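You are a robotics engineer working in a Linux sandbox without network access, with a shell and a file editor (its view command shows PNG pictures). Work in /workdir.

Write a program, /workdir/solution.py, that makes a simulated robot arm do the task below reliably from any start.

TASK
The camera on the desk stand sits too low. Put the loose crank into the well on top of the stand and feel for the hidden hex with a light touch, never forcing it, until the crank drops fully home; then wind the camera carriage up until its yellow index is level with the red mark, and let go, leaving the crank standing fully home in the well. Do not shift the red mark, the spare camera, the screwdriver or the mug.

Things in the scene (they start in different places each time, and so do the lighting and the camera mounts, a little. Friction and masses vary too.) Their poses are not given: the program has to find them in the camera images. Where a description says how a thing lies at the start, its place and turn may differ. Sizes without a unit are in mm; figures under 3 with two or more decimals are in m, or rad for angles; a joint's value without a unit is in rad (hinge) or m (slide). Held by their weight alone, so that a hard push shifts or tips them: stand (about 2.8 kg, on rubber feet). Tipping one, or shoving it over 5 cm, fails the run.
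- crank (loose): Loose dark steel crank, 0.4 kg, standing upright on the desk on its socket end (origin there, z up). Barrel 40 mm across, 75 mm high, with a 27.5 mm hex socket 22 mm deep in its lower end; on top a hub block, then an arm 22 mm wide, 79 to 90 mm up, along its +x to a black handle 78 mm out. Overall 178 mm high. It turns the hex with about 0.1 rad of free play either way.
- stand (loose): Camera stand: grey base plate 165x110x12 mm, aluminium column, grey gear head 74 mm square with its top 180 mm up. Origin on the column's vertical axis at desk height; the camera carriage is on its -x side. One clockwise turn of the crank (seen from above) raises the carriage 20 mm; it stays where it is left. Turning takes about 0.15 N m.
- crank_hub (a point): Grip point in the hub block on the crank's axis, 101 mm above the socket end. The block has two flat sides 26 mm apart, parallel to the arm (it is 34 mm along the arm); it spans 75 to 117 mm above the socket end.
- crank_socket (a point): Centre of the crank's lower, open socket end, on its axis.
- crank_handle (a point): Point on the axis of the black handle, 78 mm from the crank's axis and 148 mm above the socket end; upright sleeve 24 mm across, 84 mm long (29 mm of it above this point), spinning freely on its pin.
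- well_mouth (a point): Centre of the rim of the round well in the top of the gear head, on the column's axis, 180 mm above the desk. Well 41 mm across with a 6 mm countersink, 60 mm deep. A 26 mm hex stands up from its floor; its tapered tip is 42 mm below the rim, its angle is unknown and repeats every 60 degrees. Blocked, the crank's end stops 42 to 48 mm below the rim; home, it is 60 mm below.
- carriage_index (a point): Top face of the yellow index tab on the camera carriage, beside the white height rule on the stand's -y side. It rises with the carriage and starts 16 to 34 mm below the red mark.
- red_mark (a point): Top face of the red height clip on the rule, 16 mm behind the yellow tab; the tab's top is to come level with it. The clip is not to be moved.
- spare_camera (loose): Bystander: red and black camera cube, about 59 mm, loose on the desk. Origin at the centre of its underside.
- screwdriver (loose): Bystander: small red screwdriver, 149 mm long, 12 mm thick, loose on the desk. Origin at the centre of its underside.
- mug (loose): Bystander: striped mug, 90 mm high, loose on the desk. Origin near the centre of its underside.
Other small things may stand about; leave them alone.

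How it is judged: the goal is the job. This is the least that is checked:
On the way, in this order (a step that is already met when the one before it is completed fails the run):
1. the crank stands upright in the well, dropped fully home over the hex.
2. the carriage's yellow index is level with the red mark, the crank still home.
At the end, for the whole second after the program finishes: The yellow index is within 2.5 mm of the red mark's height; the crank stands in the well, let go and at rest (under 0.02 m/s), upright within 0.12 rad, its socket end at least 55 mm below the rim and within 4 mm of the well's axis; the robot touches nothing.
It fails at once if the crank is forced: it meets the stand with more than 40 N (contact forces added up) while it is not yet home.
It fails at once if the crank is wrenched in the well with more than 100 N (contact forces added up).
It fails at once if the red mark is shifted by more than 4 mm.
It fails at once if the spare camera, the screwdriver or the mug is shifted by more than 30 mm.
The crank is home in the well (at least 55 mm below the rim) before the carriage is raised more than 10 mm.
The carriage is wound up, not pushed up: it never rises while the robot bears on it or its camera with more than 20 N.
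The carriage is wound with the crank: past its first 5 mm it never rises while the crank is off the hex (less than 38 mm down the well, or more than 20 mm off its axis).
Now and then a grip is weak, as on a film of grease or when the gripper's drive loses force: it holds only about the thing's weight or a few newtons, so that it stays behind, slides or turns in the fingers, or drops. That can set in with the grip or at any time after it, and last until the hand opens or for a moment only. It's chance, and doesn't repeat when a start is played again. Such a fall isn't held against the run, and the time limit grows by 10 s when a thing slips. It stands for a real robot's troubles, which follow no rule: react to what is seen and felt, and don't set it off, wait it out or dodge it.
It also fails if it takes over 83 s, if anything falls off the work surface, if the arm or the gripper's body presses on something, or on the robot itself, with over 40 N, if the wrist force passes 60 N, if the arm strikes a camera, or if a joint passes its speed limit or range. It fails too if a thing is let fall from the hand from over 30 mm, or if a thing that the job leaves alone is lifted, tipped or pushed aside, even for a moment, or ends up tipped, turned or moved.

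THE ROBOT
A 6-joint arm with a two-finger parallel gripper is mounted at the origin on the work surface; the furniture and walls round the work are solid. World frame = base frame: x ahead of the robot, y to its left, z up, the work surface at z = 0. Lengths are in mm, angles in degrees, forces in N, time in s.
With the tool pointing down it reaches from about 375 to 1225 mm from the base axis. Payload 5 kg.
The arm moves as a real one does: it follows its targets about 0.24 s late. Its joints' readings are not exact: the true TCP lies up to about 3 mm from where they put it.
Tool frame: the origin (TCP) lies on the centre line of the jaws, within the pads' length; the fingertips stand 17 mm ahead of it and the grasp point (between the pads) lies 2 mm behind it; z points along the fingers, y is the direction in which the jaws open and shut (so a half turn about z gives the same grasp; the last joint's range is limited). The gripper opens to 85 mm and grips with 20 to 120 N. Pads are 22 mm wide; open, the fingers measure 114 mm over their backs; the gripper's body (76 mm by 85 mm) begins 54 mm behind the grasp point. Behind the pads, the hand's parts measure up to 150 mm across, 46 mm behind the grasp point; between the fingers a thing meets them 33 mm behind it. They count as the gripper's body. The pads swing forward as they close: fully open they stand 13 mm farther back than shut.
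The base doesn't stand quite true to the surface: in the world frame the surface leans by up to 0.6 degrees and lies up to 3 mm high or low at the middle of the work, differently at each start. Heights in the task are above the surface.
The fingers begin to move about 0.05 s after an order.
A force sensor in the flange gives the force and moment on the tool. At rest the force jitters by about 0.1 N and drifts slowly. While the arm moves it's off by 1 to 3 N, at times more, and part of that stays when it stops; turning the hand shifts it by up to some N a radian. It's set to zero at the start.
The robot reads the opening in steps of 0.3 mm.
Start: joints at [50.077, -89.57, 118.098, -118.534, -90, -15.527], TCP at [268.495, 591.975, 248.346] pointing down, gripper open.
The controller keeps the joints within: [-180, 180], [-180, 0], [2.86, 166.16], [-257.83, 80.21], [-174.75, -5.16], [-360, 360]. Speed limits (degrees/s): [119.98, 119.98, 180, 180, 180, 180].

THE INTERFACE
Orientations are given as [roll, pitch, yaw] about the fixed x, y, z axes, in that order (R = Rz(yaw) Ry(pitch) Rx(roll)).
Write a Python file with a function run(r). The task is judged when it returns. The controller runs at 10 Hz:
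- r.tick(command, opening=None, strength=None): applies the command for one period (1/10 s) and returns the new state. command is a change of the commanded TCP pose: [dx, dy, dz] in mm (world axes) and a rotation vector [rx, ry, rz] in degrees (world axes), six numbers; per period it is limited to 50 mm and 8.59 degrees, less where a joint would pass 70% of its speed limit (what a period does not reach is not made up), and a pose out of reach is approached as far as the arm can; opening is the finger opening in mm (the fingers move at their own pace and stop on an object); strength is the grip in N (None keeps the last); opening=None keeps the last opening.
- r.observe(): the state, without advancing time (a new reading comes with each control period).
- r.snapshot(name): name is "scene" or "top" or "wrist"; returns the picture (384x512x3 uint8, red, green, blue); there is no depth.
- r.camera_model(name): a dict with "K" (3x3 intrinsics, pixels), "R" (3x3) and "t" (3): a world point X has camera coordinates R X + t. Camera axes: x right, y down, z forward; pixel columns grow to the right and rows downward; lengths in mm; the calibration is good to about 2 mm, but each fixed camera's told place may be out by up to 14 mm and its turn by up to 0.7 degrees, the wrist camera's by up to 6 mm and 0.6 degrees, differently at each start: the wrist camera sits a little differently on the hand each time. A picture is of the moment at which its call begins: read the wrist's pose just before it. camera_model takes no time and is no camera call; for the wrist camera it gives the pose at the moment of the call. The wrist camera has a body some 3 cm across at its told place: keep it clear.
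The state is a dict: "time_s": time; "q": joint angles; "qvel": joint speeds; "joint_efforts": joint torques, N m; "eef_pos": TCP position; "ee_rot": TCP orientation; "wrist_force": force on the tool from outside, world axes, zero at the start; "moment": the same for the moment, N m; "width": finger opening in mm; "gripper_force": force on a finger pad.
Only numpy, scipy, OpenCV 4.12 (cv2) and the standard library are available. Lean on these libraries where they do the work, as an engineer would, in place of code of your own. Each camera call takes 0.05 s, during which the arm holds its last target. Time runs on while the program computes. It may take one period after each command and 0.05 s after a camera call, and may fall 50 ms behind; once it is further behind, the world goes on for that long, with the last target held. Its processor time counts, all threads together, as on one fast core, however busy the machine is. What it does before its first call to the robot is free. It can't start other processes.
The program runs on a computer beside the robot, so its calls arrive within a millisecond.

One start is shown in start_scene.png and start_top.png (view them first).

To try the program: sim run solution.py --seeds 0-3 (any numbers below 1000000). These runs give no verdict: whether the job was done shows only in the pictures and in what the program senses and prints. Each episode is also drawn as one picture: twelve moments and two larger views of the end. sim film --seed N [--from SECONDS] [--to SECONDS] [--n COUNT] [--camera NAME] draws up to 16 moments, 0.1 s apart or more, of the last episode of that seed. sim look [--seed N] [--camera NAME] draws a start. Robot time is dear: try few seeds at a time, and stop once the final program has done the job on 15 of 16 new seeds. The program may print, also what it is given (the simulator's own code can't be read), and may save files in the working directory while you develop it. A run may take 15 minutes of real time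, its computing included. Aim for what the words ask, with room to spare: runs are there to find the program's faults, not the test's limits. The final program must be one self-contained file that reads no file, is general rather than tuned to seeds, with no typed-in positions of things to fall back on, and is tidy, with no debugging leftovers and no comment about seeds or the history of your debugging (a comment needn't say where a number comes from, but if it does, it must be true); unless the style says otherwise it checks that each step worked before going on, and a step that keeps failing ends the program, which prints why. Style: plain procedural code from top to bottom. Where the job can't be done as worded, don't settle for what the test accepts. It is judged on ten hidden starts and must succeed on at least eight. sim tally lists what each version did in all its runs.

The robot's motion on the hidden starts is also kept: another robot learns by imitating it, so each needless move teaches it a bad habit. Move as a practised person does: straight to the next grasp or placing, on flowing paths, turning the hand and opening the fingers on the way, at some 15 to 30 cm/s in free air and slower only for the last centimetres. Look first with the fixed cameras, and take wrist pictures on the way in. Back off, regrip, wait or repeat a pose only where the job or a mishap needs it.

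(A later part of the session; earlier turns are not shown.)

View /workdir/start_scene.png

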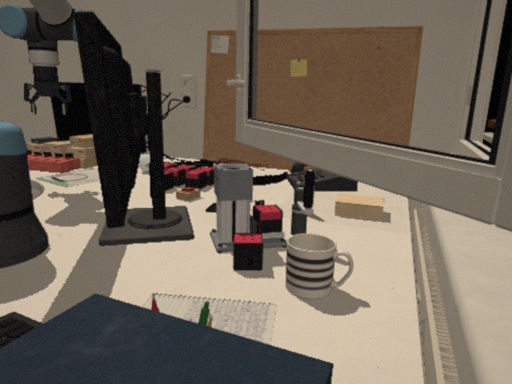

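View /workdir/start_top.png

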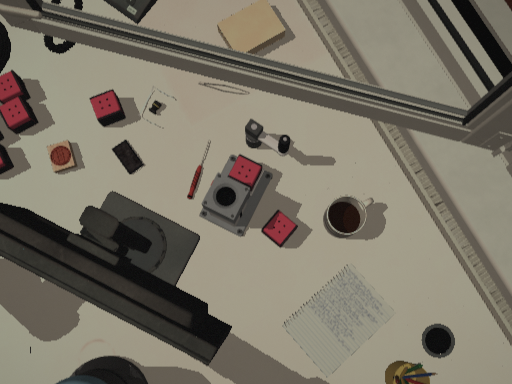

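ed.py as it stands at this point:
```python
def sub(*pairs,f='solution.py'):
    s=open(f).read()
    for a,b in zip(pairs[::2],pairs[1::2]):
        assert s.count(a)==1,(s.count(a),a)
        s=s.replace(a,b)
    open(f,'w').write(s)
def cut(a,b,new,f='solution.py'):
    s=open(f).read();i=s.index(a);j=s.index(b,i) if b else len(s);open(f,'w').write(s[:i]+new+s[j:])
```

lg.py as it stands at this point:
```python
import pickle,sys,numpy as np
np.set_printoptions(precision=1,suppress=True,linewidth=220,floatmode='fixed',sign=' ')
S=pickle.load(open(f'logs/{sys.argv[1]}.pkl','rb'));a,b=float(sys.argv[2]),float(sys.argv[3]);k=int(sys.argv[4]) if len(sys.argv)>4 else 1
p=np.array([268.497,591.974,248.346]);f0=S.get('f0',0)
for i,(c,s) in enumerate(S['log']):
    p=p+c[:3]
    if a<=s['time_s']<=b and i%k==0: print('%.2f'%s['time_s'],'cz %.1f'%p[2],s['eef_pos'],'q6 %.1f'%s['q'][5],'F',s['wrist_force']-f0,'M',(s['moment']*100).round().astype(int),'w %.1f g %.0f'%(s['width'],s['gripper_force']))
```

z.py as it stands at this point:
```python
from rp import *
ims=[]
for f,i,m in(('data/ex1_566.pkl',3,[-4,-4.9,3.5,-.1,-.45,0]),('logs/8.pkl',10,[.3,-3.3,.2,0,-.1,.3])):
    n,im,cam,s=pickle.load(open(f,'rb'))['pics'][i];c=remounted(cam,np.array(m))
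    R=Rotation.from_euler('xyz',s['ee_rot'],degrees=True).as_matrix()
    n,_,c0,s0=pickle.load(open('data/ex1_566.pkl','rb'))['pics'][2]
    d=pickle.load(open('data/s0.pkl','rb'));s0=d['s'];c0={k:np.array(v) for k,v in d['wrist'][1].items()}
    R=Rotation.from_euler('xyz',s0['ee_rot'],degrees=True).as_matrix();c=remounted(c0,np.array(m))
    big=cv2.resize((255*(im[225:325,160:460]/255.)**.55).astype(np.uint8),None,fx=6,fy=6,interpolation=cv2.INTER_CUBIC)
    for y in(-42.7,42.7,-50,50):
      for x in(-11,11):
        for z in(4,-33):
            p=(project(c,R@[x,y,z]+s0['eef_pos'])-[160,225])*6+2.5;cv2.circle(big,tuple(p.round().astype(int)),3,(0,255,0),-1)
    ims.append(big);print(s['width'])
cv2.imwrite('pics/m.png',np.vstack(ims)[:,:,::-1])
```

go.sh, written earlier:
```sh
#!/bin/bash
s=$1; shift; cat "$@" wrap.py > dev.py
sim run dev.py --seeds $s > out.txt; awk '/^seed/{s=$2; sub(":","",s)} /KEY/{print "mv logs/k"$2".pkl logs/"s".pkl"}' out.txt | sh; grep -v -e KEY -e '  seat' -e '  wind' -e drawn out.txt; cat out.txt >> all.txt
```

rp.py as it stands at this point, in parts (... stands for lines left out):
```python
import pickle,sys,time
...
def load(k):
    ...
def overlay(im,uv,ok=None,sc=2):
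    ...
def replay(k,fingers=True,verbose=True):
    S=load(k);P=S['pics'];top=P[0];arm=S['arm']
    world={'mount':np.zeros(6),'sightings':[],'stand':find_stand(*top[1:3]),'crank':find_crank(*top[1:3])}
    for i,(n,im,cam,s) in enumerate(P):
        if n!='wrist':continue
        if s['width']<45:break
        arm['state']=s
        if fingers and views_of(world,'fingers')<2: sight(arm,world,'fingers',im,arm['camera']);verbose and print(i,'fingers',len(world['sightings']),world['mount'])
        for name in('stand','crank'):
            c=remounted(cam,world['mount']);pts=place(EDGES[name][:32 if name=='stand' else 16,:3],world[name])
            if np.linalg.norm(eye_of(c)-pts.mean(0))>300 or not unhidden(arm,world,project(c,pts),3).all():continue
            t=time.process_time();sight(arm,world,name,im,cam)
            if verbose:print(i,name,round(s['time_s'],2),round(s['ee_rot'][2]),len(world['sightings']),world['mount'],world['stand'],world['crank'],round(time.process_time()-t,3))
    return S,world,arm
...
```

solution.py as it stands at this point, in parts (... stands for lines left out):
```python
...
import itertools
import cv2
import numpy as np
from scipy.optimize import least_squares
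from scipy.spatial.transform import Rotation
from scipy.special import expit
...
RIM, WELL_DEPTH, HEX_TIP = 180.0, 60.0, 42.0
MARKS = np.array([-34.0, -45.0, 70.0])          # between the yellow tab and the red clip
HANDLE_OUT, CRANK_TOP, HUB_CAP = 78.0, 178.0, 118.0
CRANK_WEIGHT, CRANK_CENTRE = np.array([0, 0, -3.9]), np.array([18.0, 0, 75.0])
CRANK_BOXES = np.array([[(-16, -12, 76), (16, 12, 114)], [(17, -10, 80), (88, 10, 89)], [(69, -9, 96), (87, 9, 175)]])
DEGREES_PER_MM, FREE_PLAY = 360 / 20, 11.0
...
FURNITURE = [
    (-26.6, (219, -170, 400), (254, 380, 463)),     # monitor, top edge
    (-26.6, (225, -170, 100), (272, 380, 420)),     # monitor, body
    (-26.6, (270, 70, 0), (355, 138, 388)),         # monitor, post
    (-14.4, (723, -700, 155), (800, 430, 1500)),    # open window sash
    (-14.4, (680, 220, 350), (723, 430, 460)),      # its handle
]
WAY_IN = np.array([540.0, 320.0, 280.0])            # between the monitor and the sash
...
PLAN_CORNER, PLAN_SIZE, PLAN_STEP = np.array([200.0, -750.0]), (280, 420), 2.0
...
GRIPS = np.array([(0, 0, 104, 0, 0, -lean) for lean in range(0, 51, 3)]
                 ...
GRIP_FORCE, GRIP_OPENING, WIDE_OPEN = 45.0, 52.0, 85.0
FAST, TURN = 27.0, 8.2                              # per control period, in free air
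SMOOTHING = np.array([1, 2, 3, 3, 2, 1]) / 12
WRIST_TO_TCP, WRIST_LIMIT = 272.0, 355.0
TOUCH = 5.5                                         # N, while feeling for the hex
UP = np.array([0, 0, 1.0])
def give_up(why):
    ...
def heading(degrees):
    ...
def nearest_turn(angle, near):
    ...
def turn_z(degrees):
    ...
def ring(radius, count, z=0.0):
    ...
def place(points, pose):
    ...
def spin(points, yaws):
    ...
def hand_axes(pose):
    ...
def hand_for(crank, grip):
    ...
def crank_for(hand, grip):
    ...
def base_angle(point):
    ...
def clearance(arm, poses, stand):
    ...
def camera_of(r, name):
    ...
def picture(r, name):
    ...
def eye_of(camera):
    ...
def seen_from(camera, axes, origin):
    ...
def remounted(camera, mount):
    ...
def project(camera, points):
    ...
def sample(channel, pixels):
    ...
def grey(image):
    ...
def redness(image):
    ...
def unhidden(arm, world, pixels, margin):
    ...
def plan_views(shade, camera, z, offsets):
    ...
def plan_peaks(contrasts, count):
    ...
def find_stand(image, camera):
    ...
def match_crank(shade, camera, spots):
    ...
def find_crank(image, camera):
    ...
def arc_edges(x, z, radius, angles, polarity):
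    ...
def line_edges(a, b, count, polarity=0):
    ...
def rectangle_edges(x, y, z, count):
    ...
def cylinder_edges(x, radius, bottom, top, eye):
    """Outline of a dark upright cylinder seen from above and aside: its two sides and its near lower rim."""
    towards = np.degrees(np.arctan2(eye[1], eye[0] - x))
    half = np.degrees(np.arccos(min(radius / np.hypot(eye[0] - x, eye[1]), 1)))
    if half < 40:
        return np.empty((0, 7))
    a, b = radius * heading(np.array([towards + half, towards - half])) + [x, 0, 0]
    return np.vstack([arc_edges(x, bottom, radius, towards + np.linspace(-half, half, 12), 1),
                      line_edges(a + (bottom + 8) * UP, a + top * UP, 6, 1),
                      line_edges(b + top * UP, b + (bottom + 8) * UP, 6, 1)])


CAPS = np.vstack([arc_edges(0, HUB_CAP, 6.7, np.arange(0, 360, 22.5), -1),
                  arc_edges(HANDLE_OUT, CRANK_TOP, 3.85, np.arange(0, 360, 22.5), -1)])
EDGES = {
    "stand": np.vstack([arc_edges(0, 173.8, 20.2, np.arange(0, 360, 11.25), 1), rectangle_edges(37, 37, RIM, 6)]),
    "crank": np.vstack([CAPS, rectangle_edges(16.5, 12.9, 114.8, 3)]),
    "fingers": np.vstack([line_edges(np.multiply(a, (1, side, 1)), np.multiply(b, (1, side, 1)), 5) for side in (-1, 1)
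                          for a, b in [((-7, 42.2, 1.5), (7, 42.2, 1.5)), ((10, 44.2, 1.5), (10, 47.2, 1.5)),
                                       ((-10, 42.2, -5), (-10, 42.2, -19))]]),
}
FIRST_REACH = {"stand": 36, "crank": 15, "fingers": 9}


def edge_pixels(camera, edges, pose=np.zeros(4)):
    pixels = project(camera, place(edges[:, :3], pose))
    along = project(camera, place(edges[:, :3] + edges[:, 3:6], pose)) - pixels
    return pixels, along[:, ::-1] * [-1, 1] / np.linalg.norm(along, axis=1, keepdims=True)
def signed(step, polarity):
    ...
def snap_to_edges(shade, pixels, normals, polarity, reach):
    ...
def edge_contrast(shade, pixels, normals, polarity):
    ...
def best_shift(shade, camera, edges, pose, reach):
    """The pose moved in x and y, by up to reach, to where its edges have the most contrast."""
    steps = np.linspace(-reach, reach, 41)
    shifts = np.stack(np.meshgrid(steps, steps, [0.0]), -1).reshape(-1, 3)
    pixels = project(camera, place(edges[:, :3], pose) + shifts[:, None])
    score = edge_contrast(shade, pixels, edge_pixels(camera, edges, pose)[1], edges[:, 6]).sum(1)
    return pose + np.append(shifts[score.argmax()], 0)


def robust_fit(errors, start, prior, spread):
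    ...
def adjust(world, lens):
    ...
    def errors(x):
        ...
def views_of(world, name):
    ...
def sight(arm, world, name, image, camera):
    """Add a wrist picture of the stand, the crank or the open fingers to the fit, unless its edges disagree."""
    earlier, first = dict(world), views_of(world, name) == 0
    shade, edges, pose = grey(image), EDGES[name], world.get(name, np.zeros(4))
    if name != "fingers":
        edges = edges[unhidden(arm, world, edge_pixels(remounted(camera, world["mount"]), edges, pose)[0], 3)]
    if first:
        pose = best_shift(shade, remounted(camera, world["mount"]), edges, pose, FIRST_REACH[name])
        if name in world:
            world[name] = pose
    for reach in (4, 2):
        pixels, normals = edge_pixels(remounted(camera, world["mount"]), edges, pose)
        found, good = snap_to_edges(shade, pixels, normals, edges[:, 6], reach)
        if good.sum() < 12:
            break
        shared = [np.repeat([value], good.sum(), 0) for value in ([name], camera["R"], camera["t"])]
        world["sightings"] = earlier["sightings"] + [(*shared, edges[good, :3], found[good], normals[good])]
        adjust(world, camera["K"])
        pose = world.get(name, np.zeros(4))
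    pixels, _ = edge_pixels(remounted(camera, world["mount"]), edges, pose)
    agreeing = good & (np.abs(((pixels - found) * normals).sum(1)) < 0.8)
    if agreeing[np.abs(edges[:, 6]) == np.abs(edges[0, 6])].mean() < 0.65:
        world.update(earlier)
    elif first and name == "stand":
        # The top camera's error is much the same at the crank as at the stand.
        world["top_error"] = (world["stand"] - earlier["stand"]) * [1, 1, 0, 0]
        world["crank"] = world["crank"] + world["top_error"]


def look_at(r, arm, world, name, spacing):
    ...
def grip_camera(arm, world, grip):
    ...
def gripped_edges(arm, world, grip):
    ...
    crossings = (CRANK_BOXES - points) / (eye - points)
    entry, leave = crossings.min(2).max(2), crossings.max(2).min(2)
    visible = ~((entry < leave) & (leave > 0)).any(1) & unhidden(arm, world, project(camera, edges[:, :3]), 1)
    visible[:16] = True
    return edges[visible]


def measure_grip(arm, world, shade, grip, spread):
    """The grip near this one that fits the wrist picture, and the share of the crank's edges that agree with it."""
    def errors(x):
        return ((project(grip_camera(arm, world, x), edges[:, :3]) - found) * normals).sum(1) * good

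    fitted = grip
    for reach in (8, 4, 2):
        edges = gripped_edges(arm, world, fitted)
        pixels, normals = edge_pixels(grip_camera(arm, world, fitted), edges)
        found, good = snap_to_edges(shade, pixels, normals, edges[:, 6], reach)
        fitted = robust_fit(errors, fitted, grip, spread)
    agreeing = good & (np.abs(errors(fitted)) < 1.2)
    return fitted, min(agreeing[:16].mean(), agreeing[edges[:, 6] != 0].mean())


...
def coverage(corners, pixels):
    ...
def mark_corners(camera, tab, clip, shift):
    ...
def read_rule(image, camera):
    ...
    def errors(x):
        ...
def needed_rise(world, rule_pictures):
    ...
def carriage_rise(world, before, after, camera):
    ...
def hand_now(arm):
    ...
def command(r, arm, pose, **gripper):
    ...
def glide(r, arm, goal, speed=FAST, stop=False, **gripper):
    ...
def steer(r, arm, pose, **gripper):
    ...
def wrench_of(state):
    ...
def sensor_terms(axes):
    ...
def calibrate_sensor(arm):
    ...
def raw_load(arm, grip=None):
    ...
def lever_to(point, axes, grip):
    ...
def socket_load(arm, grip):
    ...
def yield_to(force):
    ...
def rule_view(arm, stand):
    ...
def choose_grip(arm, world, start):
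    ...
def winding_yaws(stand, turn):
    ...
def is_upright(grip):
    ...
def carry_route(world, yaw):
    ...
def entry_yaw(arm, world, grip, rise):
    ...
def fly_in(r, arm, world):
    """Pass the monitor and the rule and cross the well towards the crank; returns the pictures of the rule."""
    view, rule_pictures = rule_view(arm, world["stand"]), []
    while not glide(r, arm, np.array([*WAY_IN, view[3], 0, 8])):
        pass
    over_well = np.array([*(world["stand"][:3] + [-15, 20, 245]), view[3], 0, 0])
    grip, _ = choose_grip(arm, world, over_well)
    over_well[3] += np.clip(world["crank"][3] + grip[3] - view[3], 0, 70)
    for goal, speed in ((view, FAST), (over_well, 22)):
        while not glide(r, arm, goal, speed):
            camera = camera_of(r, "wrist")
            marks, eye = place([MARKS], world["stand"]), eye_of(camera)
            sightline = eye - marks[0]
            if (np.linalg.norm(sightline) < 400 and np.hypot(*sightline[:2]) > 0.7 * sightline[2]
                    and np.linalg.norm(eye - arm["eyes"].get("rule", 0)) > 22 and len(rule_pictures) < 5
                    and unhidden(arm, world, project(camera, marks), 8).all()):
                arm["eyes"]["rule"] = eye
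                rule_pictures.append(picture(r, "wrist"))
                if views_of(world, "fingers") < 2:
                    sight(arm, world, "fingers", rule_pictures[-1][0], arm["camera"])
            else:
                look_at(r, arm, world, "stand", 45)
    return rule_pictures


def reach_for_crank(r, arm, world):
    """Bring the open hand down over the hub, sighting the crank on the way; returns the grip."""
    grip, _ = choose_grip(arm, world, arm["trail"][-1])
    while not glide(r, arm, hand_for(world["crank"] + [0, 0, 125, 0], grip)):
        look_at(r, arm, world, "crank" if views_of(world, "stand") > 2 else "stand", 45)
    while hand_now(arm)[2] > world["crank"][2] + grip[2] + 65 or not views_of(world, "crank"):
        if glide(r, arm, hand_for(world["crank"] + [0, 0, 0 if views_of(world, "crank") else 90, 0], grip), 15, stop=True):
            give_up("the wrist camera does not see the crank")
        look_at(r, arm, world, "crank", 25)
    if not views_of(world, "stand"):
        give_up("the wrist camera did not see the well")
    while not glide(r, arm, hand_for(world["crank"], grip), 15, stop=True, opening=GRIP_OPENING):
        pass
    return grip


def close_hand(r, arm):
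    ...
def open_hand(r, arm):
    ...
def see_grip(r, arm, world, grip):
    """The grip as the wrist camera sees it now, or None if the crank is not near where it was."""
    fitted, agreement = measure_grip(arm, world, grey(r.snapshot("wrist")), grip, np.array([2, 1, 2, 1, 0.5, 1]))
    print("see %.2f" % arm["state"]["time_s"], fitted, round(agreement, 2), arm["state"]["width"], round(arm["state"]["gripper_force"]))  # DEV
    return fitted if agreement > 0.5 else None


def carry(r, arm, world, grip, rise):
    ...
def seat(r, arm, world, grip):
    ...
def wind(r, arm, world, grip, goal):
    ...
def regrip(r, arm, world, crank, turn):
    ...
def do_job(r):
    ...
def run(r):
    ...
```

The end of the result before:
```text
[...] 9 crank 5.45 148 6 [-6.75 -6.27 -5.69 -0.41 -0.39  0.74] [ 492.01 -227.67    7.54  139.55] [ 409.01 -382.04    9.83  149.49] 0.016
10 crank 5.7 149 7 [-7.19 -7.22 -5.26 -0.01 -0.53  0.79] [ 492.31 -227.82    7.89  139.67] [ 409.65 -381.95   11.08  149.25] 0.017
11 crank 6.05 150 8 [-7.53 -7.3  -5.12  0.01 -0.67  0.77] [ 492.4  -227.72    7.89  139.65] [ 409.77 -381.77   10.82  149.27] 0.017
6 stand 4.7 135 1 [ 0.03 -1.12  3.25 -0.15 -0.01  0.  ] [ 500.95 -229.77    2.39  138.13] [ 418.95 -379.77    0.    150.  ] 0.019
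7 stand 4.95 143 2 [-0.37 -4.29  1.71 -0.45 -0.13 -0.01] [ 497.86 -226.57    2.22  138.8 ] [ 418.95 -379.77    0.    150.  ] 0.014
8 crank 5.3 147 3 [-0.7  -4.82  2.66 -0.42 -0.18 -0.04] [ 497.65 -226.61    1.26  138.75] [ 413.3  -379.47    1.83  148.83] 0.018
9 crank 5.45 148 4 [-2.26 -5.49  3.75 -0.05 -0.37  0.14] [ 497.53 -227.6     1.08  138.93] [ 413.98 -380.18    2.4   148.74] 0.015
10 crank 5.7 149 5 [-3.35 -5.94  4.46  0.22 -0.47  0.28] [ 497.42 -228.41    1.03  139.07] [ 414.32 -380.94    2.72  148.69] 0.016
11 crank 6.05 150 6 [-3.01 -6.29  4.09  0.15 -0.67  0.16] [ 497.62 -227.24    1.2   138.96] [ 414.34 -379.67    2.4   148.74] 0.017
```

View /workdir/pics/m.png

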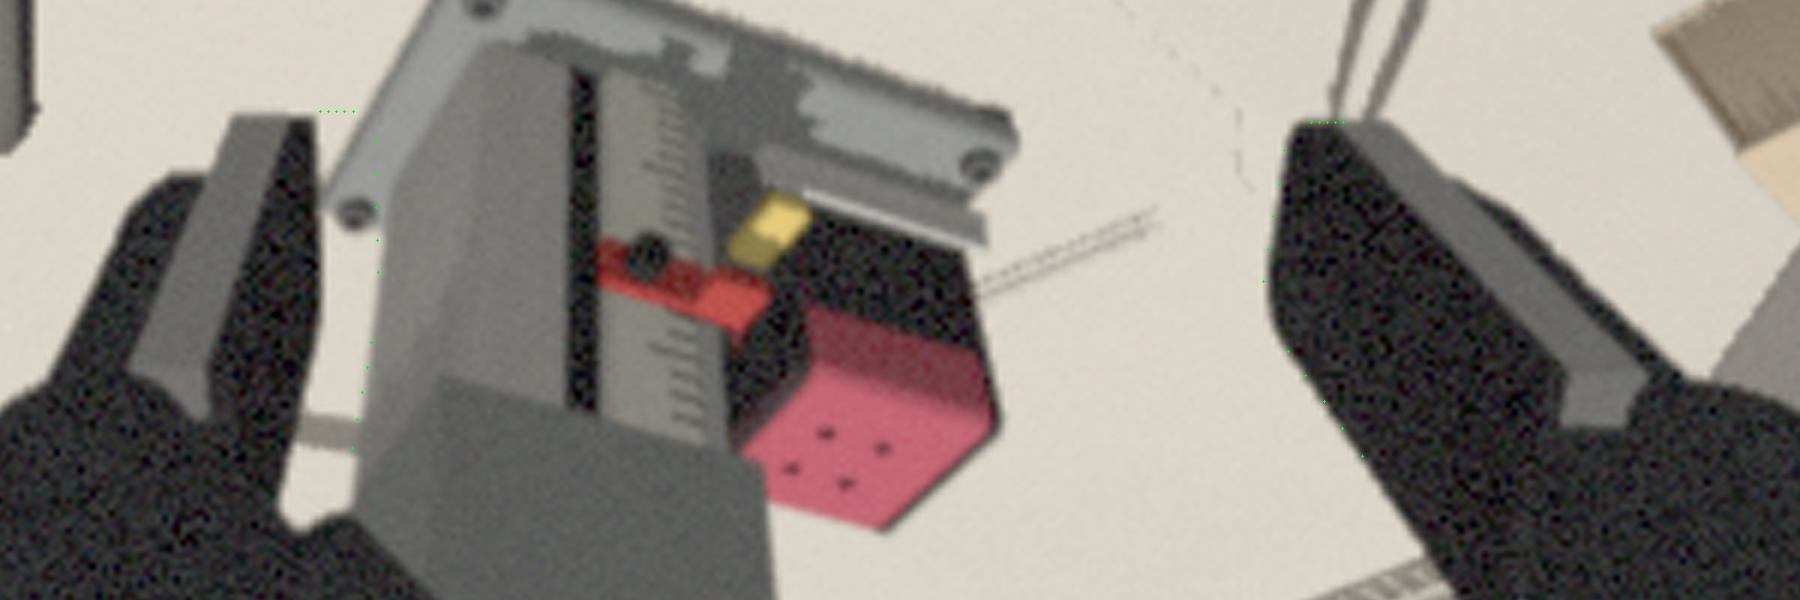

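```bash
cd /workdir; python3 - <<'E'
from ed import *
sub('''np.multiply(b, (1, side, 1)), 5) for side in (-1, 1)
                          for a, b in [((-7, 42.2, 1.5), (7, 42.2, 1.5)), ((10, 44.2, 1.5), (10, 47.2, 1.5)),
                                       ((-10, 42.2, -5), (-10, 42.2, -19))]]),''','''np.multiply(b, (1, side, 1)), 8, -side)
                          for side in (-1, 1)
                          for a, b in [((-10, 42.2, -19), (-10, 42.2, -5)), ((-7, 42.2, 1.5), (7, 42.2, 1.5)),
                                       ((10, 44.2, 1.5), (10, 47.2, 1.5))]]),''',
'FIRST_REACH = {"stand": 36, "crank": 15, "fingers": 9}','FIRST_REACH = {"stand": (36, 36, 0), "crank": (15, 15, 0), "fingers": (9, 9, 7)}',
'''    """The pose moved in x and y, by up to reach, to where its edges have the most contrast."""
    steps = np.linspace(-reach, reach, 41)
    shifts = np.stack(np.meshgrid(steps, steps, [0.0]), -1).reshape(-1, 3)
''','''    """The pose moved, by up to reach along each axis, to where its edges have the most contrast."""
    counts = (19, 19, 7) if reach[2] else (45, 45, 1)
    shifts = np.stack(np.meshgrid(*map(np.linspace, np.negative(reach), reach, counts)), -1).reshape(-1, 3)
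''',
'agreeing[np.abs(edges[:, 6]) == np.abs(edges[0, 6])]','agreeing[edges[:, 6] != 0]',
'''    over_well = np.array([*(world''','''    backdrop = r.snapshot("wrist")
    over_well = np.array([*(world''',
'''                if views_of(world, "fingers") < 2:
                    sight(arm, world, "fingers", rule_pictures[-1][0], arm["camera"])
''','''                if not views_of(world, "fingers"):
                    sight(arm, world, "fingers", np.maximum(backdrop, rule_pictures[-1][0]), arm["camera"])
''',
'''def measure_grip(arm, world, shade, grip, spread):''','''def measure_grip(arm, world, shade, grip):''',
'''fitted = robust_fit(errors, fitted, grip, spread)''','''fitted = robust_fit(errors, fitted, grip * [1, 1, 1, 1, 0, 1], np.array([2, 0.5, 2, 1, 0.05, 1]))''',
'''grey(r.snapshot("wrist")), grip, np.array([2, 1, 2, 1, 0.5, 1]))''','''grey(r.snapshot("wrist")), grip)''',
'''opening=GRIP_OPENING):
        pass
    return grip
''','''opening=GRIP_OPENING):
        pass
    look_at(r, arm, world, "crank", 25)
    return grip
''')
sub("if fingers and views_of(world,'fingers')<2: sight(arm,world,'fingers',im,","if fingers and views_of(world,'fingers')<1 and i>1: sight(arm,world,'fingers',np.maximum(im,P[1][1]),",f='rp.py')
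E
python3 rp.py 0 18 8 3 | grep -e fingers -e "^11 "; ./go.sh 18,11,7,2 solution.py post.py
```

```text
2 fingers 1 [-2.51 -4.17  0.78 -0.27 -0.17 -0.35]
11 crank 5.75 -170 7 [-3.57 -4.58  1.26 -0.06 -0.54 -0.19] [ 555.27 -141.58    3.29  128.55] [ 522.54 -429.38    2.69  197.11] 0.017
11 crank 5.75 -170 6 [-2.65 -5.1   2.4  -0.08 -0.44 -0.24] [ 555.33 -141.03    1.96  128.37] [ 522.2  -428.96    1.43  196.96] 0.016
2 fingers 1 [-1.59 -4.89  3.2  -0.32 -0.05  0.27]
11 crank 6.05 150 7 [-2.92 -5.83  3.92  0.11 -0.57  0.31] [ 497.65 -227.44    1.47  139.03] [ 414.49 -379.99    2.61  148.79] 0.017
11 crank 6.05 150 6 [-2.96 -6.23  4.1   0.14 -0.65  0.16] [ 497.64 -227.26    1.24  138.96] [ 414.38 -379.69    2.39  148.74] 0.017
2 fingers 1 [ 1.52 -2.46  1.24 -0.19  0.04  0.33]
11 crank 5.65 -163 7 [ 1.44 -2.32  1.11 -0.27  0.01  0.33] [ 493.9  -127.28   -1.29  147.62] [ 490.86 -420.38   -0.53  209.83] 0.018
11 crank 5.65 -163 5 [ 2.43 -2.98 -0.15 -0.26  0.03  0.06] [ 493.89 -126.06   -0.48  147.34] [ 489.52 -419.7     0.2   209.49] 0.016
2 fingers 1 [-1.2  -1.06  2.71 -0.2  -0.25 -0.08]
11 crank 5.85 106 7 [-0.9  -1.09  2.57 -0.19 -0.13 -0.08] [ 549.52 -129.     -0.74  140.06] [ 341.38 -385.     -3.02  105.81] 0.018
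11 crank 5.85 106 6 [-1.36 -1.59  0.53 -0.25  0.07  0.07] [ 548.28 -128.1     0.34  140.23] [ 340.08 -384.72   -1.12  105.83] 0.016
seed 18: ran (33.55 s)
  peaks (forces smoothed over 0.04 s; joint_speed as a share of its limit): {'wrist_N': 7.83, 'joint_speed': 0.56}
  printed:
    grip [  0.   0. 104.   0.   0.  -9.] 26.731852639826897 [ 418. -370.  104.  150.    0.   -9.]
    grip [  0.   0. 104.   0.   0.  -9.] 26.731852639826897 [ 418. -370.  104.  150.    0.   -9.]
    [-2.81 -5.41  3.61 -0.09 -0.51  0.31] [ 497.51 -227.34    1.09  139.35] [ 414.21 -379.95    2.3   148.73] [2, 6, 1] [-3.17 -7.5   0.   -0.  ]
    rule 57.3 83.3 26.07; rule 57.1 83.0 25.89; rule 56.8 82.5 25.65; rule 56.4 82.1 25.63; rule 55.7 81.4 25.68; entry 150.0 65.0550541877731 146.99240876403496
    see 7.95 [  0.09   0.13 104.4    0.21   0.01  -9.83] 0.63 25.284 44
    see 8.50 [  0.04   0.11 104.36   0.18   0.    -9.73] 0.58 25.284 44
    see 9.05 [  0.11   0.12 104.41   0.23   0.    -9.83] 0.64 25.284 44
    see 9.60 [  0.04   0.17 104.42   0.16   0.02  -9.69] 0.61 25.284 44
    see 10.05 [ -0.02   0.14 104.51   0.24   0.04  -9.66] 0.66 25.284 44
    see 15.25 [ -0.1    0.05 104.35   0.06   0.    -9.48] 0.63 25.284 44
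    home 15.2 [ -0.12   0.71 122.36  -7.23]
    see 23.20 [ -0.96   0.02 103.24  -0.2   -0.02  -0.34] 0.67 25.284 46
    rise 25.784211300926877 24.97824655467175 1.0087089863943106
    done 24.6
    LEVEL [82.55 82.42] -0.12
seed 11: ran (31.4 s)
  peaks (forces smoothed over 0.04 s; joint_speed as a share of its limit): {'wrist_N': 9.29, 'joint_speed': 0.47}
  printed:
    grip [  -7.92    0.    112.8  -180.      0.    -22.  ] -17.71447376875066 [ 352.35 -264.47  112.8   108.      0.    -22.  ]
    grip [  -7.92    0.    112.8  -180.      0.    -22.  ] -17.71447376875066 [ 352.35 -264.47  112.8   108.      0.    -22.  ]
    [-1.97 -4.73 -2.6  -0.15  0.1   0.21] [ 486.97 -252.57   -2.67  121.04] [ 372.57 -269.91   -2.86  286.72] [1, 6, 1] [16.96  1.45 -0.    0.  ]
    rule 57.2 75.2 17.99; rule 56.5 74.7 18.21; rule 55.9 74.4 18.49; rule 55.9 74.2 18.26; rule 55.6 73.8 18.14; entry 120.0 32.82383923903046 8.001589209937151
    see 7.60 [  -7.95   -0.25  114.4  -179.84   -0.    -22.46] 1.0 25.026 44
    see 8.15 [  -7.98   -0.42  114.54 -178.82   -0.    -22.45] 1.0 25.026 44
    see 8.70 [  -8.01   -0.42  114.53 -178.72   -0.01  -22.51] 0.96 25.026 44
    see 9.25 [  -7.97   -0.46  114.45 -178.42   -0.    -23.6 ] 0.85 25.026 44
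    see 9.70 [  -8.02   -0.38  114.73 -179.27    0.    -23.85] 0.88 25.026 44
    see 15.90 [  -7.93   -0.53  114.55 -178.21   -0.    -24.43] 0.92 25.026 44
    home 15.9 [  1.2   -3.63 121.63 148.24]
    see 22.35 [   0.94   -0.56  106.51 -179.51    0.02   -2.97] 0.65 25.284 45
    rise 18.218055591702107 9.024494713856635 0.595813591653382
    done 23.75
    LEVEL [74.43 74.11] -0.33
seed 7: ran (33.8 s)
  peaks (forces smoothed over 0.04 s; joint_speed as a share of its limit): {'wrist_N': 10.89, 'joint_speed': 0.45}
  printed:
    grip [  -7.92    0.    112.8  -180.      0.    -22.  ] 10.713667520436147 [ 461.92 -264.32  112.8    76.      0.    -22.  ]
    grip [  -7.92    0.    112.8  -180.      0.    -22.  ] 10.713667520436147 [ 461.92 -264.32  112.8    76.      0.    -22.  ]
    [ 1.82 -0.35  1.09 -0.57  0.2  -0.23] [ 523.02 -137.67    3.24  128.11] [ 457.15 -269.98    1.6   256.49] [3, 7, 1] [-1.09  1.44  0.   -0.  ]
    rule 52.2 73.2 20.97; rule 52.4 73.2 20.84; rule 52.1 73.0 20.91; rule 51.9 72.8 20.89; rule 51.2 72.4 21.17; entry 120.0 24.300406085431987 69.67870220738604
    see 7.35 [  -8.06   -0.27  113.84 -179.01   -0.    -19.2 ] 0.93 25.026 45
    see 7.90 [  -8.2    -0.36  114.38 -178.97    0.    -19.17] 0.93 25.026 45
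    see 8.45 [  -8.23   -0.39  114.4  -178.85    0.    -19.15] 1.0 25.026 45
    see 9.00 [  -8.08   -0.34  113.9  -178.53   -0.    -20.64] 0.81 25.026 45
    see 9.45 [  -8.08   -0.34  113.94 -178.51   -0.    -20.43] 0.81 25.026 45
    see 15.65 [  -8.3    -0.51  114.58 -178.32   -0.    -20.56] 0.93 25.026 45
    home 15.7 [  0.66  -2.53 121.56 137.45]
    see 22.70 [   1.13    0.02  103.56 -178.6    -0.01   -3.75] 0.72 25.284 45
    rise 20.9561014780909 21.458819908007715 -0.3148886581456054
    done 24.1
    LEVEL [74.22 73.32] -0.9
    LEVEL [74.85 74.25] -0.6
seed 2: ran (21.01 s)
  peaks (forces smoothed over 0.04 s; joint_speed as a share of its limit): {'wrist_N': 60.47, 'joint_speed': 0.51}
  printed:
    grip [ -2.52   0.   106.8  180.     0.    -7.  ] 23.527624796094145 [ 447.52 -341.24  106.8   190.      0.     -7.  ]
    grip [ -2.52   0.   106.8  180.     0.    -7.  ] 23.527624796094145 [ 447.52 -341.24  106.8   190.      0.     -7.  ]
    [-1.71 -5.48 -1.37  0.14 -0.11  0.26] [ 581.86 -274.73   -0.07  123.83] [ 437.49 -342.92   -0.07    9.29] [2, 6, 1] [-12.3   -1.03  -0.     0.  ]
    rule 50.5 112.3 61.81; rule 53.9 79.2 25.37; rule 53.2 78.7 25.45; rule 52.1 77.7 25.65; rule 50.6 76.1 25.46; entry 90.0 20.808684823451017 143.65877358269307
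    see 8.15 [ -3.87  -0.68 108.94 180.63   0.09  -7.31] 0.95 25.284 44
    see 8.70 [ -4.04  -0.82 109.26 180.89   0.09  -7.32] 0.97 25.284 44
    see 9.15 [ -4.15  -0.86 109.56 180.89   0.08  -7.31] 0.97 25.284 44
    see 9.70 [ -4.51  -0.94 110.13 180.73   0.08  -7.16] 0.95 25.284 44
    see 10.25 [ -4.42  -0.91 110.01 180.73   0.07  -7.3 ] 0.79 25.284 44
    see 10.70 [ -3.41  -0.47 108.43 180.34   0.04  -5.86] 0.79 25.284 44
    see 15.90 [ -3.93  -0.39 108.64 180.28   0.01  -8.84] 0.59 25.284 45
    home 15.9 [  -0.83   -3.8   122.6  -227.52]
    Stopped: the crank binds while it is wound
4 run
```

```bash
cd /workdir; awk '/^seed 2:/{f=1} f&&/  wind/{print}' out.txt | tail -22; python3 lg.py 2 19.5 22; cat > ov.py <<'E'
from rp import *
ims=[]
for k,g in(('11',[-7.92,0,112.8,-180,0,-22]),('2',[-2.52,0,106.8,180,0,-7]),('18',[0,0,104,0,0,-9.]),('7',[-7.92,0,112.8,-180,0,-22])):
    S=load(k);arm,w=S['arm'],S['world'];P=[p for p in S['pics'] if p[0]=='wrist' and p[3]['width']<30];g=np.array(g)
    for p in (P[0],P[3]):
        arm['state']=p[3];f,a=measure_grip(arm,w,grey(p[1]),g);print(k,f,a)
        uv=project(grip_camera(arm,w,f),gripped_edges(arm,w,f)[:,:3]);ims.append(overlay(p[1],uv,sc=3)[(0 if k=='18' else 110)*3:][:900,220*3:390*3][:822])
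cv2.imwrite('pics/m.png',np.vstack([np.hstack(ims[:4]),np.hstack(ims[4:])])[:,:,::-1])
E
python3 ov.py
```

View /workdir/pics/m.png

```bash
cd /workdir; sim film --seed 2 --from 19 --to 21 --n 6 --camera top
```

```text
      wind 18.75 -208 [-0.56 -1.81  2.34] 0.18 [ 582.59 -274.6 ] [-0.03  0.02]
      wind 18.85 -217 [-0.84 -1.84  1.94] 0.2 [ 582.58 -274.63] [-0.04  0.04]
      wind 18.95 -225 [-1.06 -1.84  2.12] 0.19 [ 582.57 -274.66] [-0.04  0.05]
      wind 19.05 -233 [-1.21 -1.63  2.02] 0.19 [ 582.55 -274.7 ] [-0.05  0.07]
      wind 19.15 -241 [-1.38 -1.48  3.8 ] 0.19 [ 582.52 -274.73] [-0.05  0.09]
      wind 19.25 -249 [-1.47 -1.3   4.13] 0.2 [ 582.5  -274.75] [-0.06  0.11]
      wind 19.35 -258 [-1.58 -1.05  3.53] 0.21 [ 582.47 -274.78] [-0.06  0.12]
      wind 19.45 -266 [-1.62 -0.88  2.77] 0.2 [ 582.45 -274.8 ] [-0.07  0.14]
      wind 19.55 -274 [-1.7  -0.66  3.49] 0.22 [ 582.42 -274.81] [-0.08  0.15]
      wind 19.65 -282 [-1.76 -0.47  3.98] 0.22 [ 582.39 -274.82] [-0.08  0.17]
      wind 19.75 -290 [-1.74 -0.28  4.67] 0.22 [ 582.36 -274.83] [-0.09  0.18]
      wind 19.85 -299 [-1.7  -0.09  3.79] 0.24 [ 582.33 -274.84] [-0.1  0.2]
      wind 19.95 -307 [-1.65  0.07  3.01] 0.23 [ 582.3  -274.84] [-0.1   0.21]
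      wind 20.05 -315 [-1.56  0.25  5.09] 0.25 [ 582.27 -274.84] [-0.11  0.22]
      wind 20.15 -323 [-1.46  0.37  3.77] 0.24 [ 582.25 -274.83] [-0.12  0.23]
      wind 20.25 -331 [-1.26  0.43  3.9 ] 0.25 [ 582.22 -274.83] [-0.13  0.24]
      wind 20.35 -340 [-1.11  0.57  3.83] 0.25 [ 582.2  -274.82] [-0.13  0.25]
      wind 20.45 -348 [-0.96  0.69  4.98] 0.25 [ 582.19 -274.81] [-0.14  0.25]
      wind 20.55 -356 [-0.8   0.86  3.95] 0.25 [ 582.17 -274.8 ] [-0.15  0.26]
      wind 20.65 -364 [-0.59  1.01  4.53] 0.25 [ 582.16 -274.79] [-0.15  0.27]
      wind 20.75 -372 [-0.4   1.14  4.64] 0.26 [ 582.15 -274.78] [-0.16  0.27]
      wind 20.85 -381 [-13.2    7.53  16.54] 1.52 [ 582.15 -274.76] [-0.16  0.28]
19.55 cz 225.1 [ 582.3 -274.9  225.0] q6 34.1 F [-5.1 -0.9 -0.4] M [-30  53  22] w 25.3 g 46
19.65 cz 225.1 [ 582.2 -274.9  225.0] q6 42.3 F [-4.5 -0.8  0.1] M [-24  56  21] w 25.3 g 46
19.75 cz 225.1 [ 582.2 -274.9  225.0] q6 50.5 F [-6.1  0.4  0.8] M [-17  56  22] w 25.3 g 46
19.85 cz 225.1 [ 582.1 -274.9  225.0] q6 58.7 F [-7.0 -0.5 -0.1] M [-11  56  24] w 25.3 g 46
19.95 cz 225.1 [ 582.1 -274.9  225.0] q6 66.9 F [-5.0  1.5 -0.8] M [-5 55 23] w 25.3 g 46
20.05 cz 225.1 [ 582.0 -274.8  225.0] q6 75.1 F [-5.8  1.2  1.2] M [  1  53  25] w 25.3 g 46
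20.15 cz 225.1 [ 582.0 -274.8  225.0] q6 83.3 F [-4.5  1.6 -0.1] M [  6  50  24] w 25.3 g 46
20.25 cz 225.1 [ 582.0 -274.7  225.0] q6 91.5 F [-4.0  2.2  0.1] M [  8  44  25] w 25.3 g 46
20.35 cz 225.1 [ 582.0 -274.7  225.0] q6 99.7 F [-3.9  1.0 -0.0] M [ 14  39  25] w 25.3 g 46
20.45 cz 225.1 [ 581.9 -274.6  225.0] q6 107.9 F [-4.0  2.4  1.1] M [ 18  34  25] w 25.3 g 46
20.55 cz 225.1 [ 581.9 -274.6  225.0] q6 116.1 F [-3.1  3.7  0.1] M [ 26  30  24] w 25.3 g 46
20.65 cz 225.1 [ 582.0 -274.5  225.0] q6 124.3 F [-3.0  5.7  0.7] M [ 32  22  25] w 25.3 g 46
20.75 cz 225.1 [ 582.0 -274.5  225.0] q6 132.5 F [-2.0  5.0  0.8] M [ 38  16  25] w 25.3 g 46
20.85 cz 225.1 [ 581.8 -274.3  225.0] q6 140.7 F [-20.5  12.3  12.7] M [ 279  498  152] w 25.3 g 53
11 [  -7.95   -0.25  114.4  -179.84   -0.    -22.46] 1.0
11 [  -7.92   -0.35  114.15 -178.75   -0.01  -23.45] 0.8076923076923077
2 [ -3.87  -0.68 108.94 180.63   0.09  -7.31] 0.9473684210526315
2 [ -4.09  -0.74 109.25 180.7    0.09  -7.3 ] 0.9473684210526315
18 [  0.09   0.13 104.4    0.21   0.01  -9.83] 0.6268656716417911
18 [ -0.13   0.19 104.22  -0.2    0.04  -9.16] 0.6119402985074627
7 [  -8.06   -0.27  113.84 -179.01   -0.    -19.2 ] 0.9285714285714286
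7 [  -8.01   -0.23  113.51 -178.72   -0.    -21.21] 0.8518518518518519
```

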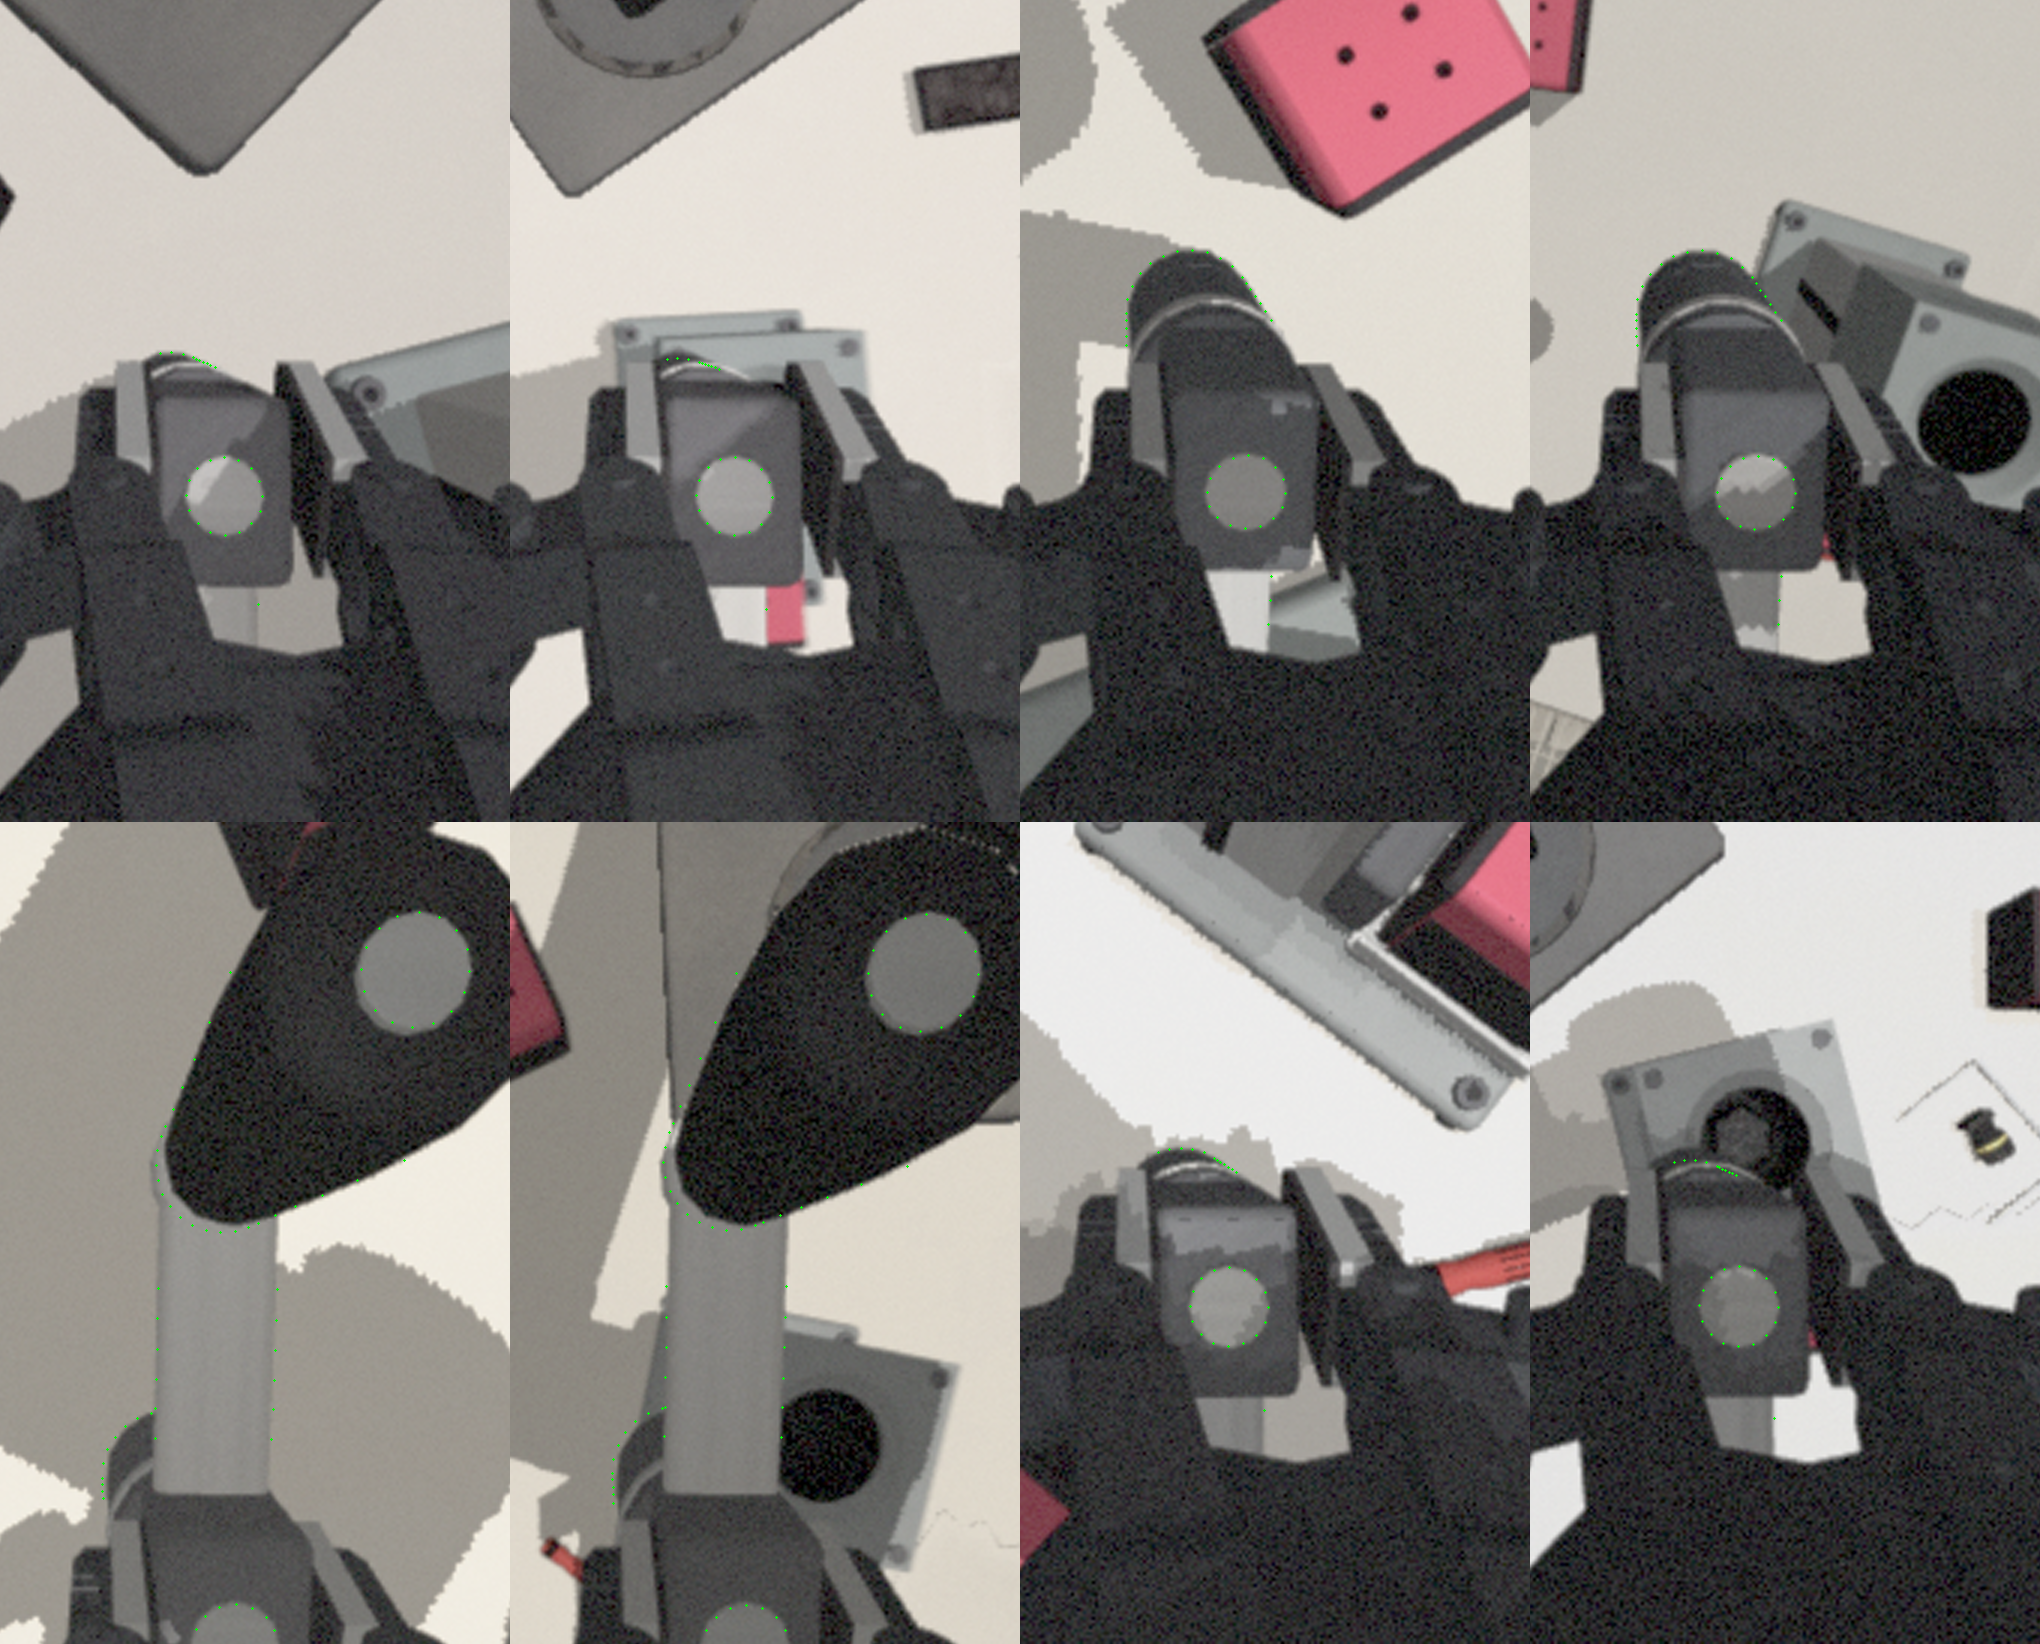

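```text
picture: /workdir/pics/part_0_2.png
```

View /workdir/pics/part_0_2.png

```bash
cd /workdir; cat > z.py <<'E'
from rp import *
S=load('11');arm,w=S['arm'],S['world']
far=np.array([0,900,0,0.])
for name,cr,st in(('11',w['crank'],w['stand']),('13',np.array([327,-312,0,306.]),np.array([500,-244,0,128.])),('10',np.array([360,-317,0,338.]),np.array([506,-118,0,140.])),('20',np.array([402,-395,0,70.]),np.array([526,-132,0,136.]))):
    H=np.array([hand_for(cr,g) for g in GRIPS]);print(name)
    print(GRIPS[:,5].astype(int));print(clearance(arm,H,st).round().astype(int));print(clearance(arm,H,far).round().astype(int));print(clearance(arm,H+[0,0,125,0,0,0],st).round().astype(int))
for k in('11','7','18','3'):
    S=load(k);L=S['log'];P=[]
    for c,s in L:
        a={'state':s,'pose':np.zeros(6)};P.append(hand_now(a))
    c=clearance(S['arm'],np.array(P),S['world']['stand']);i=c.argmin();print(k,c[i],L[i][1]['time_s'],P[i])
# sleeve and barrel
for k,g in(('18',[0,0,104,0,0,-9.]),('4',None),('0',None),('8',None),('3',None)):
    S=load(k);arm,w=S['arm'],S['world'];P=[p for p in S['pics'] if p[0]=='wrist' and p[3]['width']>45 and p[3]['time_s']<7.6][-1]
    c=seen_from(remounted(P[2],w['mount']),turn_z(w['crank'][3]),w['crank'][:3]);eye=eye_of(c);E=cylinder_edges(78,11,93,165,eye)
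    if not len(E):continue
    uv,n=edge_pixels(c,E);m,ok=snap_to_edges(grey(P[1]),uv,n,E[:,6],6);print(k,eye,(((m-uv)*n).sum(1)*np.linalg.norm(E[:,:3]-eye,axis=1)/265+11).round(1))
E
python3 z.py
```

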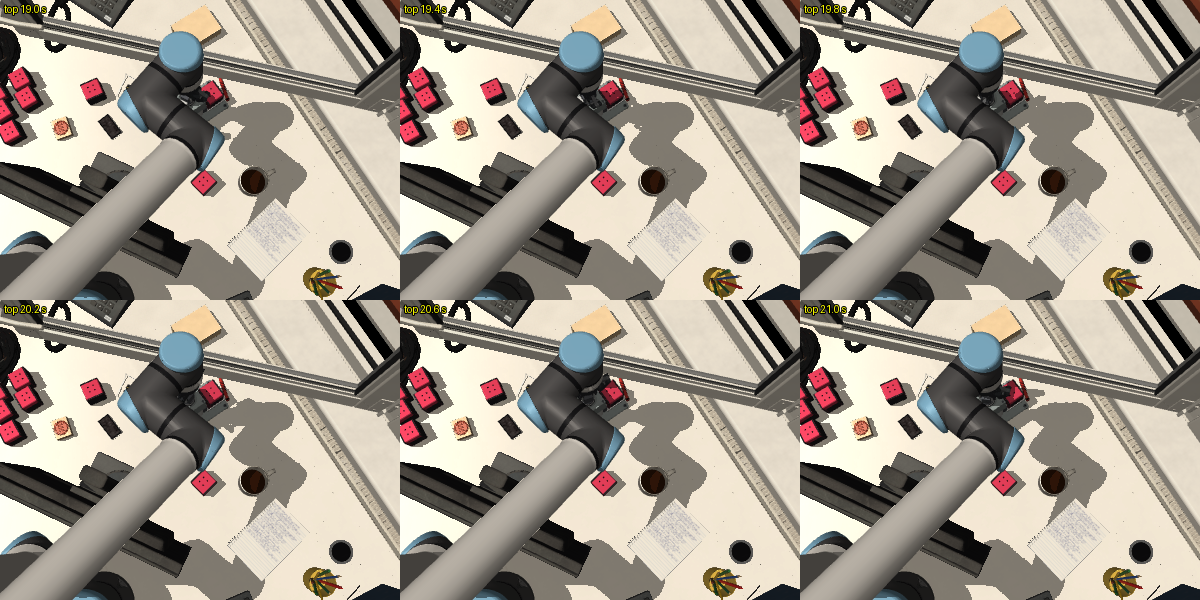

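```text
11
[  0  -3  -6  -9 -12 -15 -18 -21 -24 -27 -30 -33 -36 -39 -42 -45 -48   0  -4  -7 -10 -13 -16 -19 -22 -45 -50 -55 -60 -45 -50 -55 -60]
[-50 -50 -50 -50 -50 -50 -50 -50 -50 -50 -50 -50 -50 -50 -50 -50 -50 -50 -45 -44 -42 -33 -26 -19 -10 -50 -50 -50 -50 -39 -44 -46 -46]
[-50 -50 -50 -50 -50 -50 -50 -50 -50 -50 -50 -50 -50 -50 -50 -50 -50 -50 -45 -44 -42 -33 -26 -19 -10 -50 -50 -50 -50  48  31  16   3]
[-13 -21 -28 -36 -45 -50 -50 -50 -50 -50 -50 -50 -50 -50 -50 -50 -50 -13   0   9  20  30  42  53  64 -50 -50 -50 -50  48  31  16   3]
13
[  0  -3  -6  -9 -12 -15 -18 -21 -24 -27 -30 -33 -36 -39 -42 -45 -48   0  -4  -7 -10 -13 -16 -19 -22 -45 -50 -55 -60 -45 -50 -55 -60]
[-50 -50 -50 -50 -50 -50 -50 -50 -50 -50 -50 -50 -48 -47 -47 -47 -47 -50 -50 -44 -44 -44 -31 -20 -11 -24  -7   2  -3 -24 -14 -14 -23]
[-50 -50 -50 -50 -50 -50 -50 -50 -50 -50 -50 -50 -48 -47 -47 -47 -47 -50 -50 -44 -44 -44 -31 -20 -11 -24  -7   2  -3 -24 -14  -6   4]
[-12 -18 -26 -34 -42 -50 -50 -50 -50 -50 -50 -50 -48 -47 -47 -47 -47 -12   0  11  23  35  47  57  66  10  16  20  14  20  22  26  29]
10
[  0  -3  -6  -9 -12 -15 -18 -21 -24 -27 -30 -33 -36 -39 -42 -45 -48   0  -4  -7 -10 -13 -16 -19 -22 -45 -50 -55 -60 -45 -50 -55 -60]
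[-44 -48 -50 -50 -50 -50 -50 -50 -50 -50 -50 -50 -50 -50 -50 -47 -47 -44 -44 -38 -29 -16  -5   5  17  10   2  -7 -15 -50 -50 -50 -50]
[-44 -48 -50 -50 -50 -50 -50 -50 -50 -50 -50 -50 -50 -50 -50 -47 -47 -44 -44 -38 -29 -16  -5   5  17  10   2  -7 -15 -50 -50 -50 -50]
[ -6 -15 -22 -29 -35 -43 -50 -50 -50 -50 -50 -50 -50 -50 -50 -47 -47  -6  10  24  37  51  64  74  82  35  28  20  12 -47 -50 -50 -50]
20
[  0  -3  -6  -9 -12 -15 -18 -21 -24 -27 -30 -33 -36 -39 -42 -45 -48   0  -4  -7 -10 -13 -16 -19 -22 -45 -50 -55 -60 -45 -50 -55 -60]
[-11  -9  -6  -1   4   9  16  22  18  14   9   5   0  -5 -10 -15 -20 -11 -14 -16 -19 -21 -24 -25 -25 -44 -46 -46 -47 -50 -50 -50 -50]
[-11  -9  -6  -1   4   9  16  22  18  14   9   5   0  -5 -10 -15 -20 -11 -14 -16 -19 -21 -24 -25 -25 -44 -46 -46 -47 -50 -50 -50 -50]
[ 49  54  58  63  64  59  55  50  46  42  37  32  27  22  17  13   8  49  45  41  38  34  30  25  21 -44 -46 -46 -47 -50 -50 -50 -50]
11 -9.745669342214882 7.0 [ 370.56 -262.36  110.74  106.8    -0.    -22.01]
7 9.536134105577013 6.75 [ 458.92 -262.31  114.78   76.73   -0.    -22.01]
18 24.883614425976504 31.8 [598.48 -68.77 208.55  69.35   0.04  21.99]
3 14.48549179522032 2.65 [578.75 162.24 240.51  85.06  -0.08  14.87]
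18 [ 56.75  22.11 237.07] [10.4 10.2  9.8  9.5  9.6  9.8  9.8 10.2 10.4 10.8 11.5 12.  12.1 12.5 12.5 12.3 12.2 11.7 11.5 11.7 11.5 11.3 11.2 10.7]
4 [ 73.33  18.82 304.81] [12.8 12.3 11.8 11.8 11.8 11.7 11.6 11.7 11.7 11.6 12.  12.4 12.4 12.4 12.3 12.2 11.9 11.8 11.8 11.9 12.1 12.3 12.5 12.7]
0 [ 76.71  23.58 285.78] [11.4 11.1 11.  10.6 10.5 10.5 10.5 10.4 10.9 11.  11.1 12.  12.1 12.2 12.1 12.2 11.9 11.5 11.8 12.2 12.1 12.  11.9 11.6]
8 [ 75.76  19.59 286.43] [11.9 11.5 10.9 10.6 10.7 10.6 10.4 10.6 10.9 11.  11.2 11.6 11.8 11.9 12.  12.1 12.  11.6 11.7 11.7 11.6 11.6 11.8 11.9]
3 [ 22.66  20.69 324.05] [10.3 10.   9.7 10.   9.9 10.6 10.1 10.4 10.3 10.8 15.3 13.4 12.4 12.6 12.5 12.5 12.3 11.9 11.  11.6 11.7 11.7 11.3 11.4]
```

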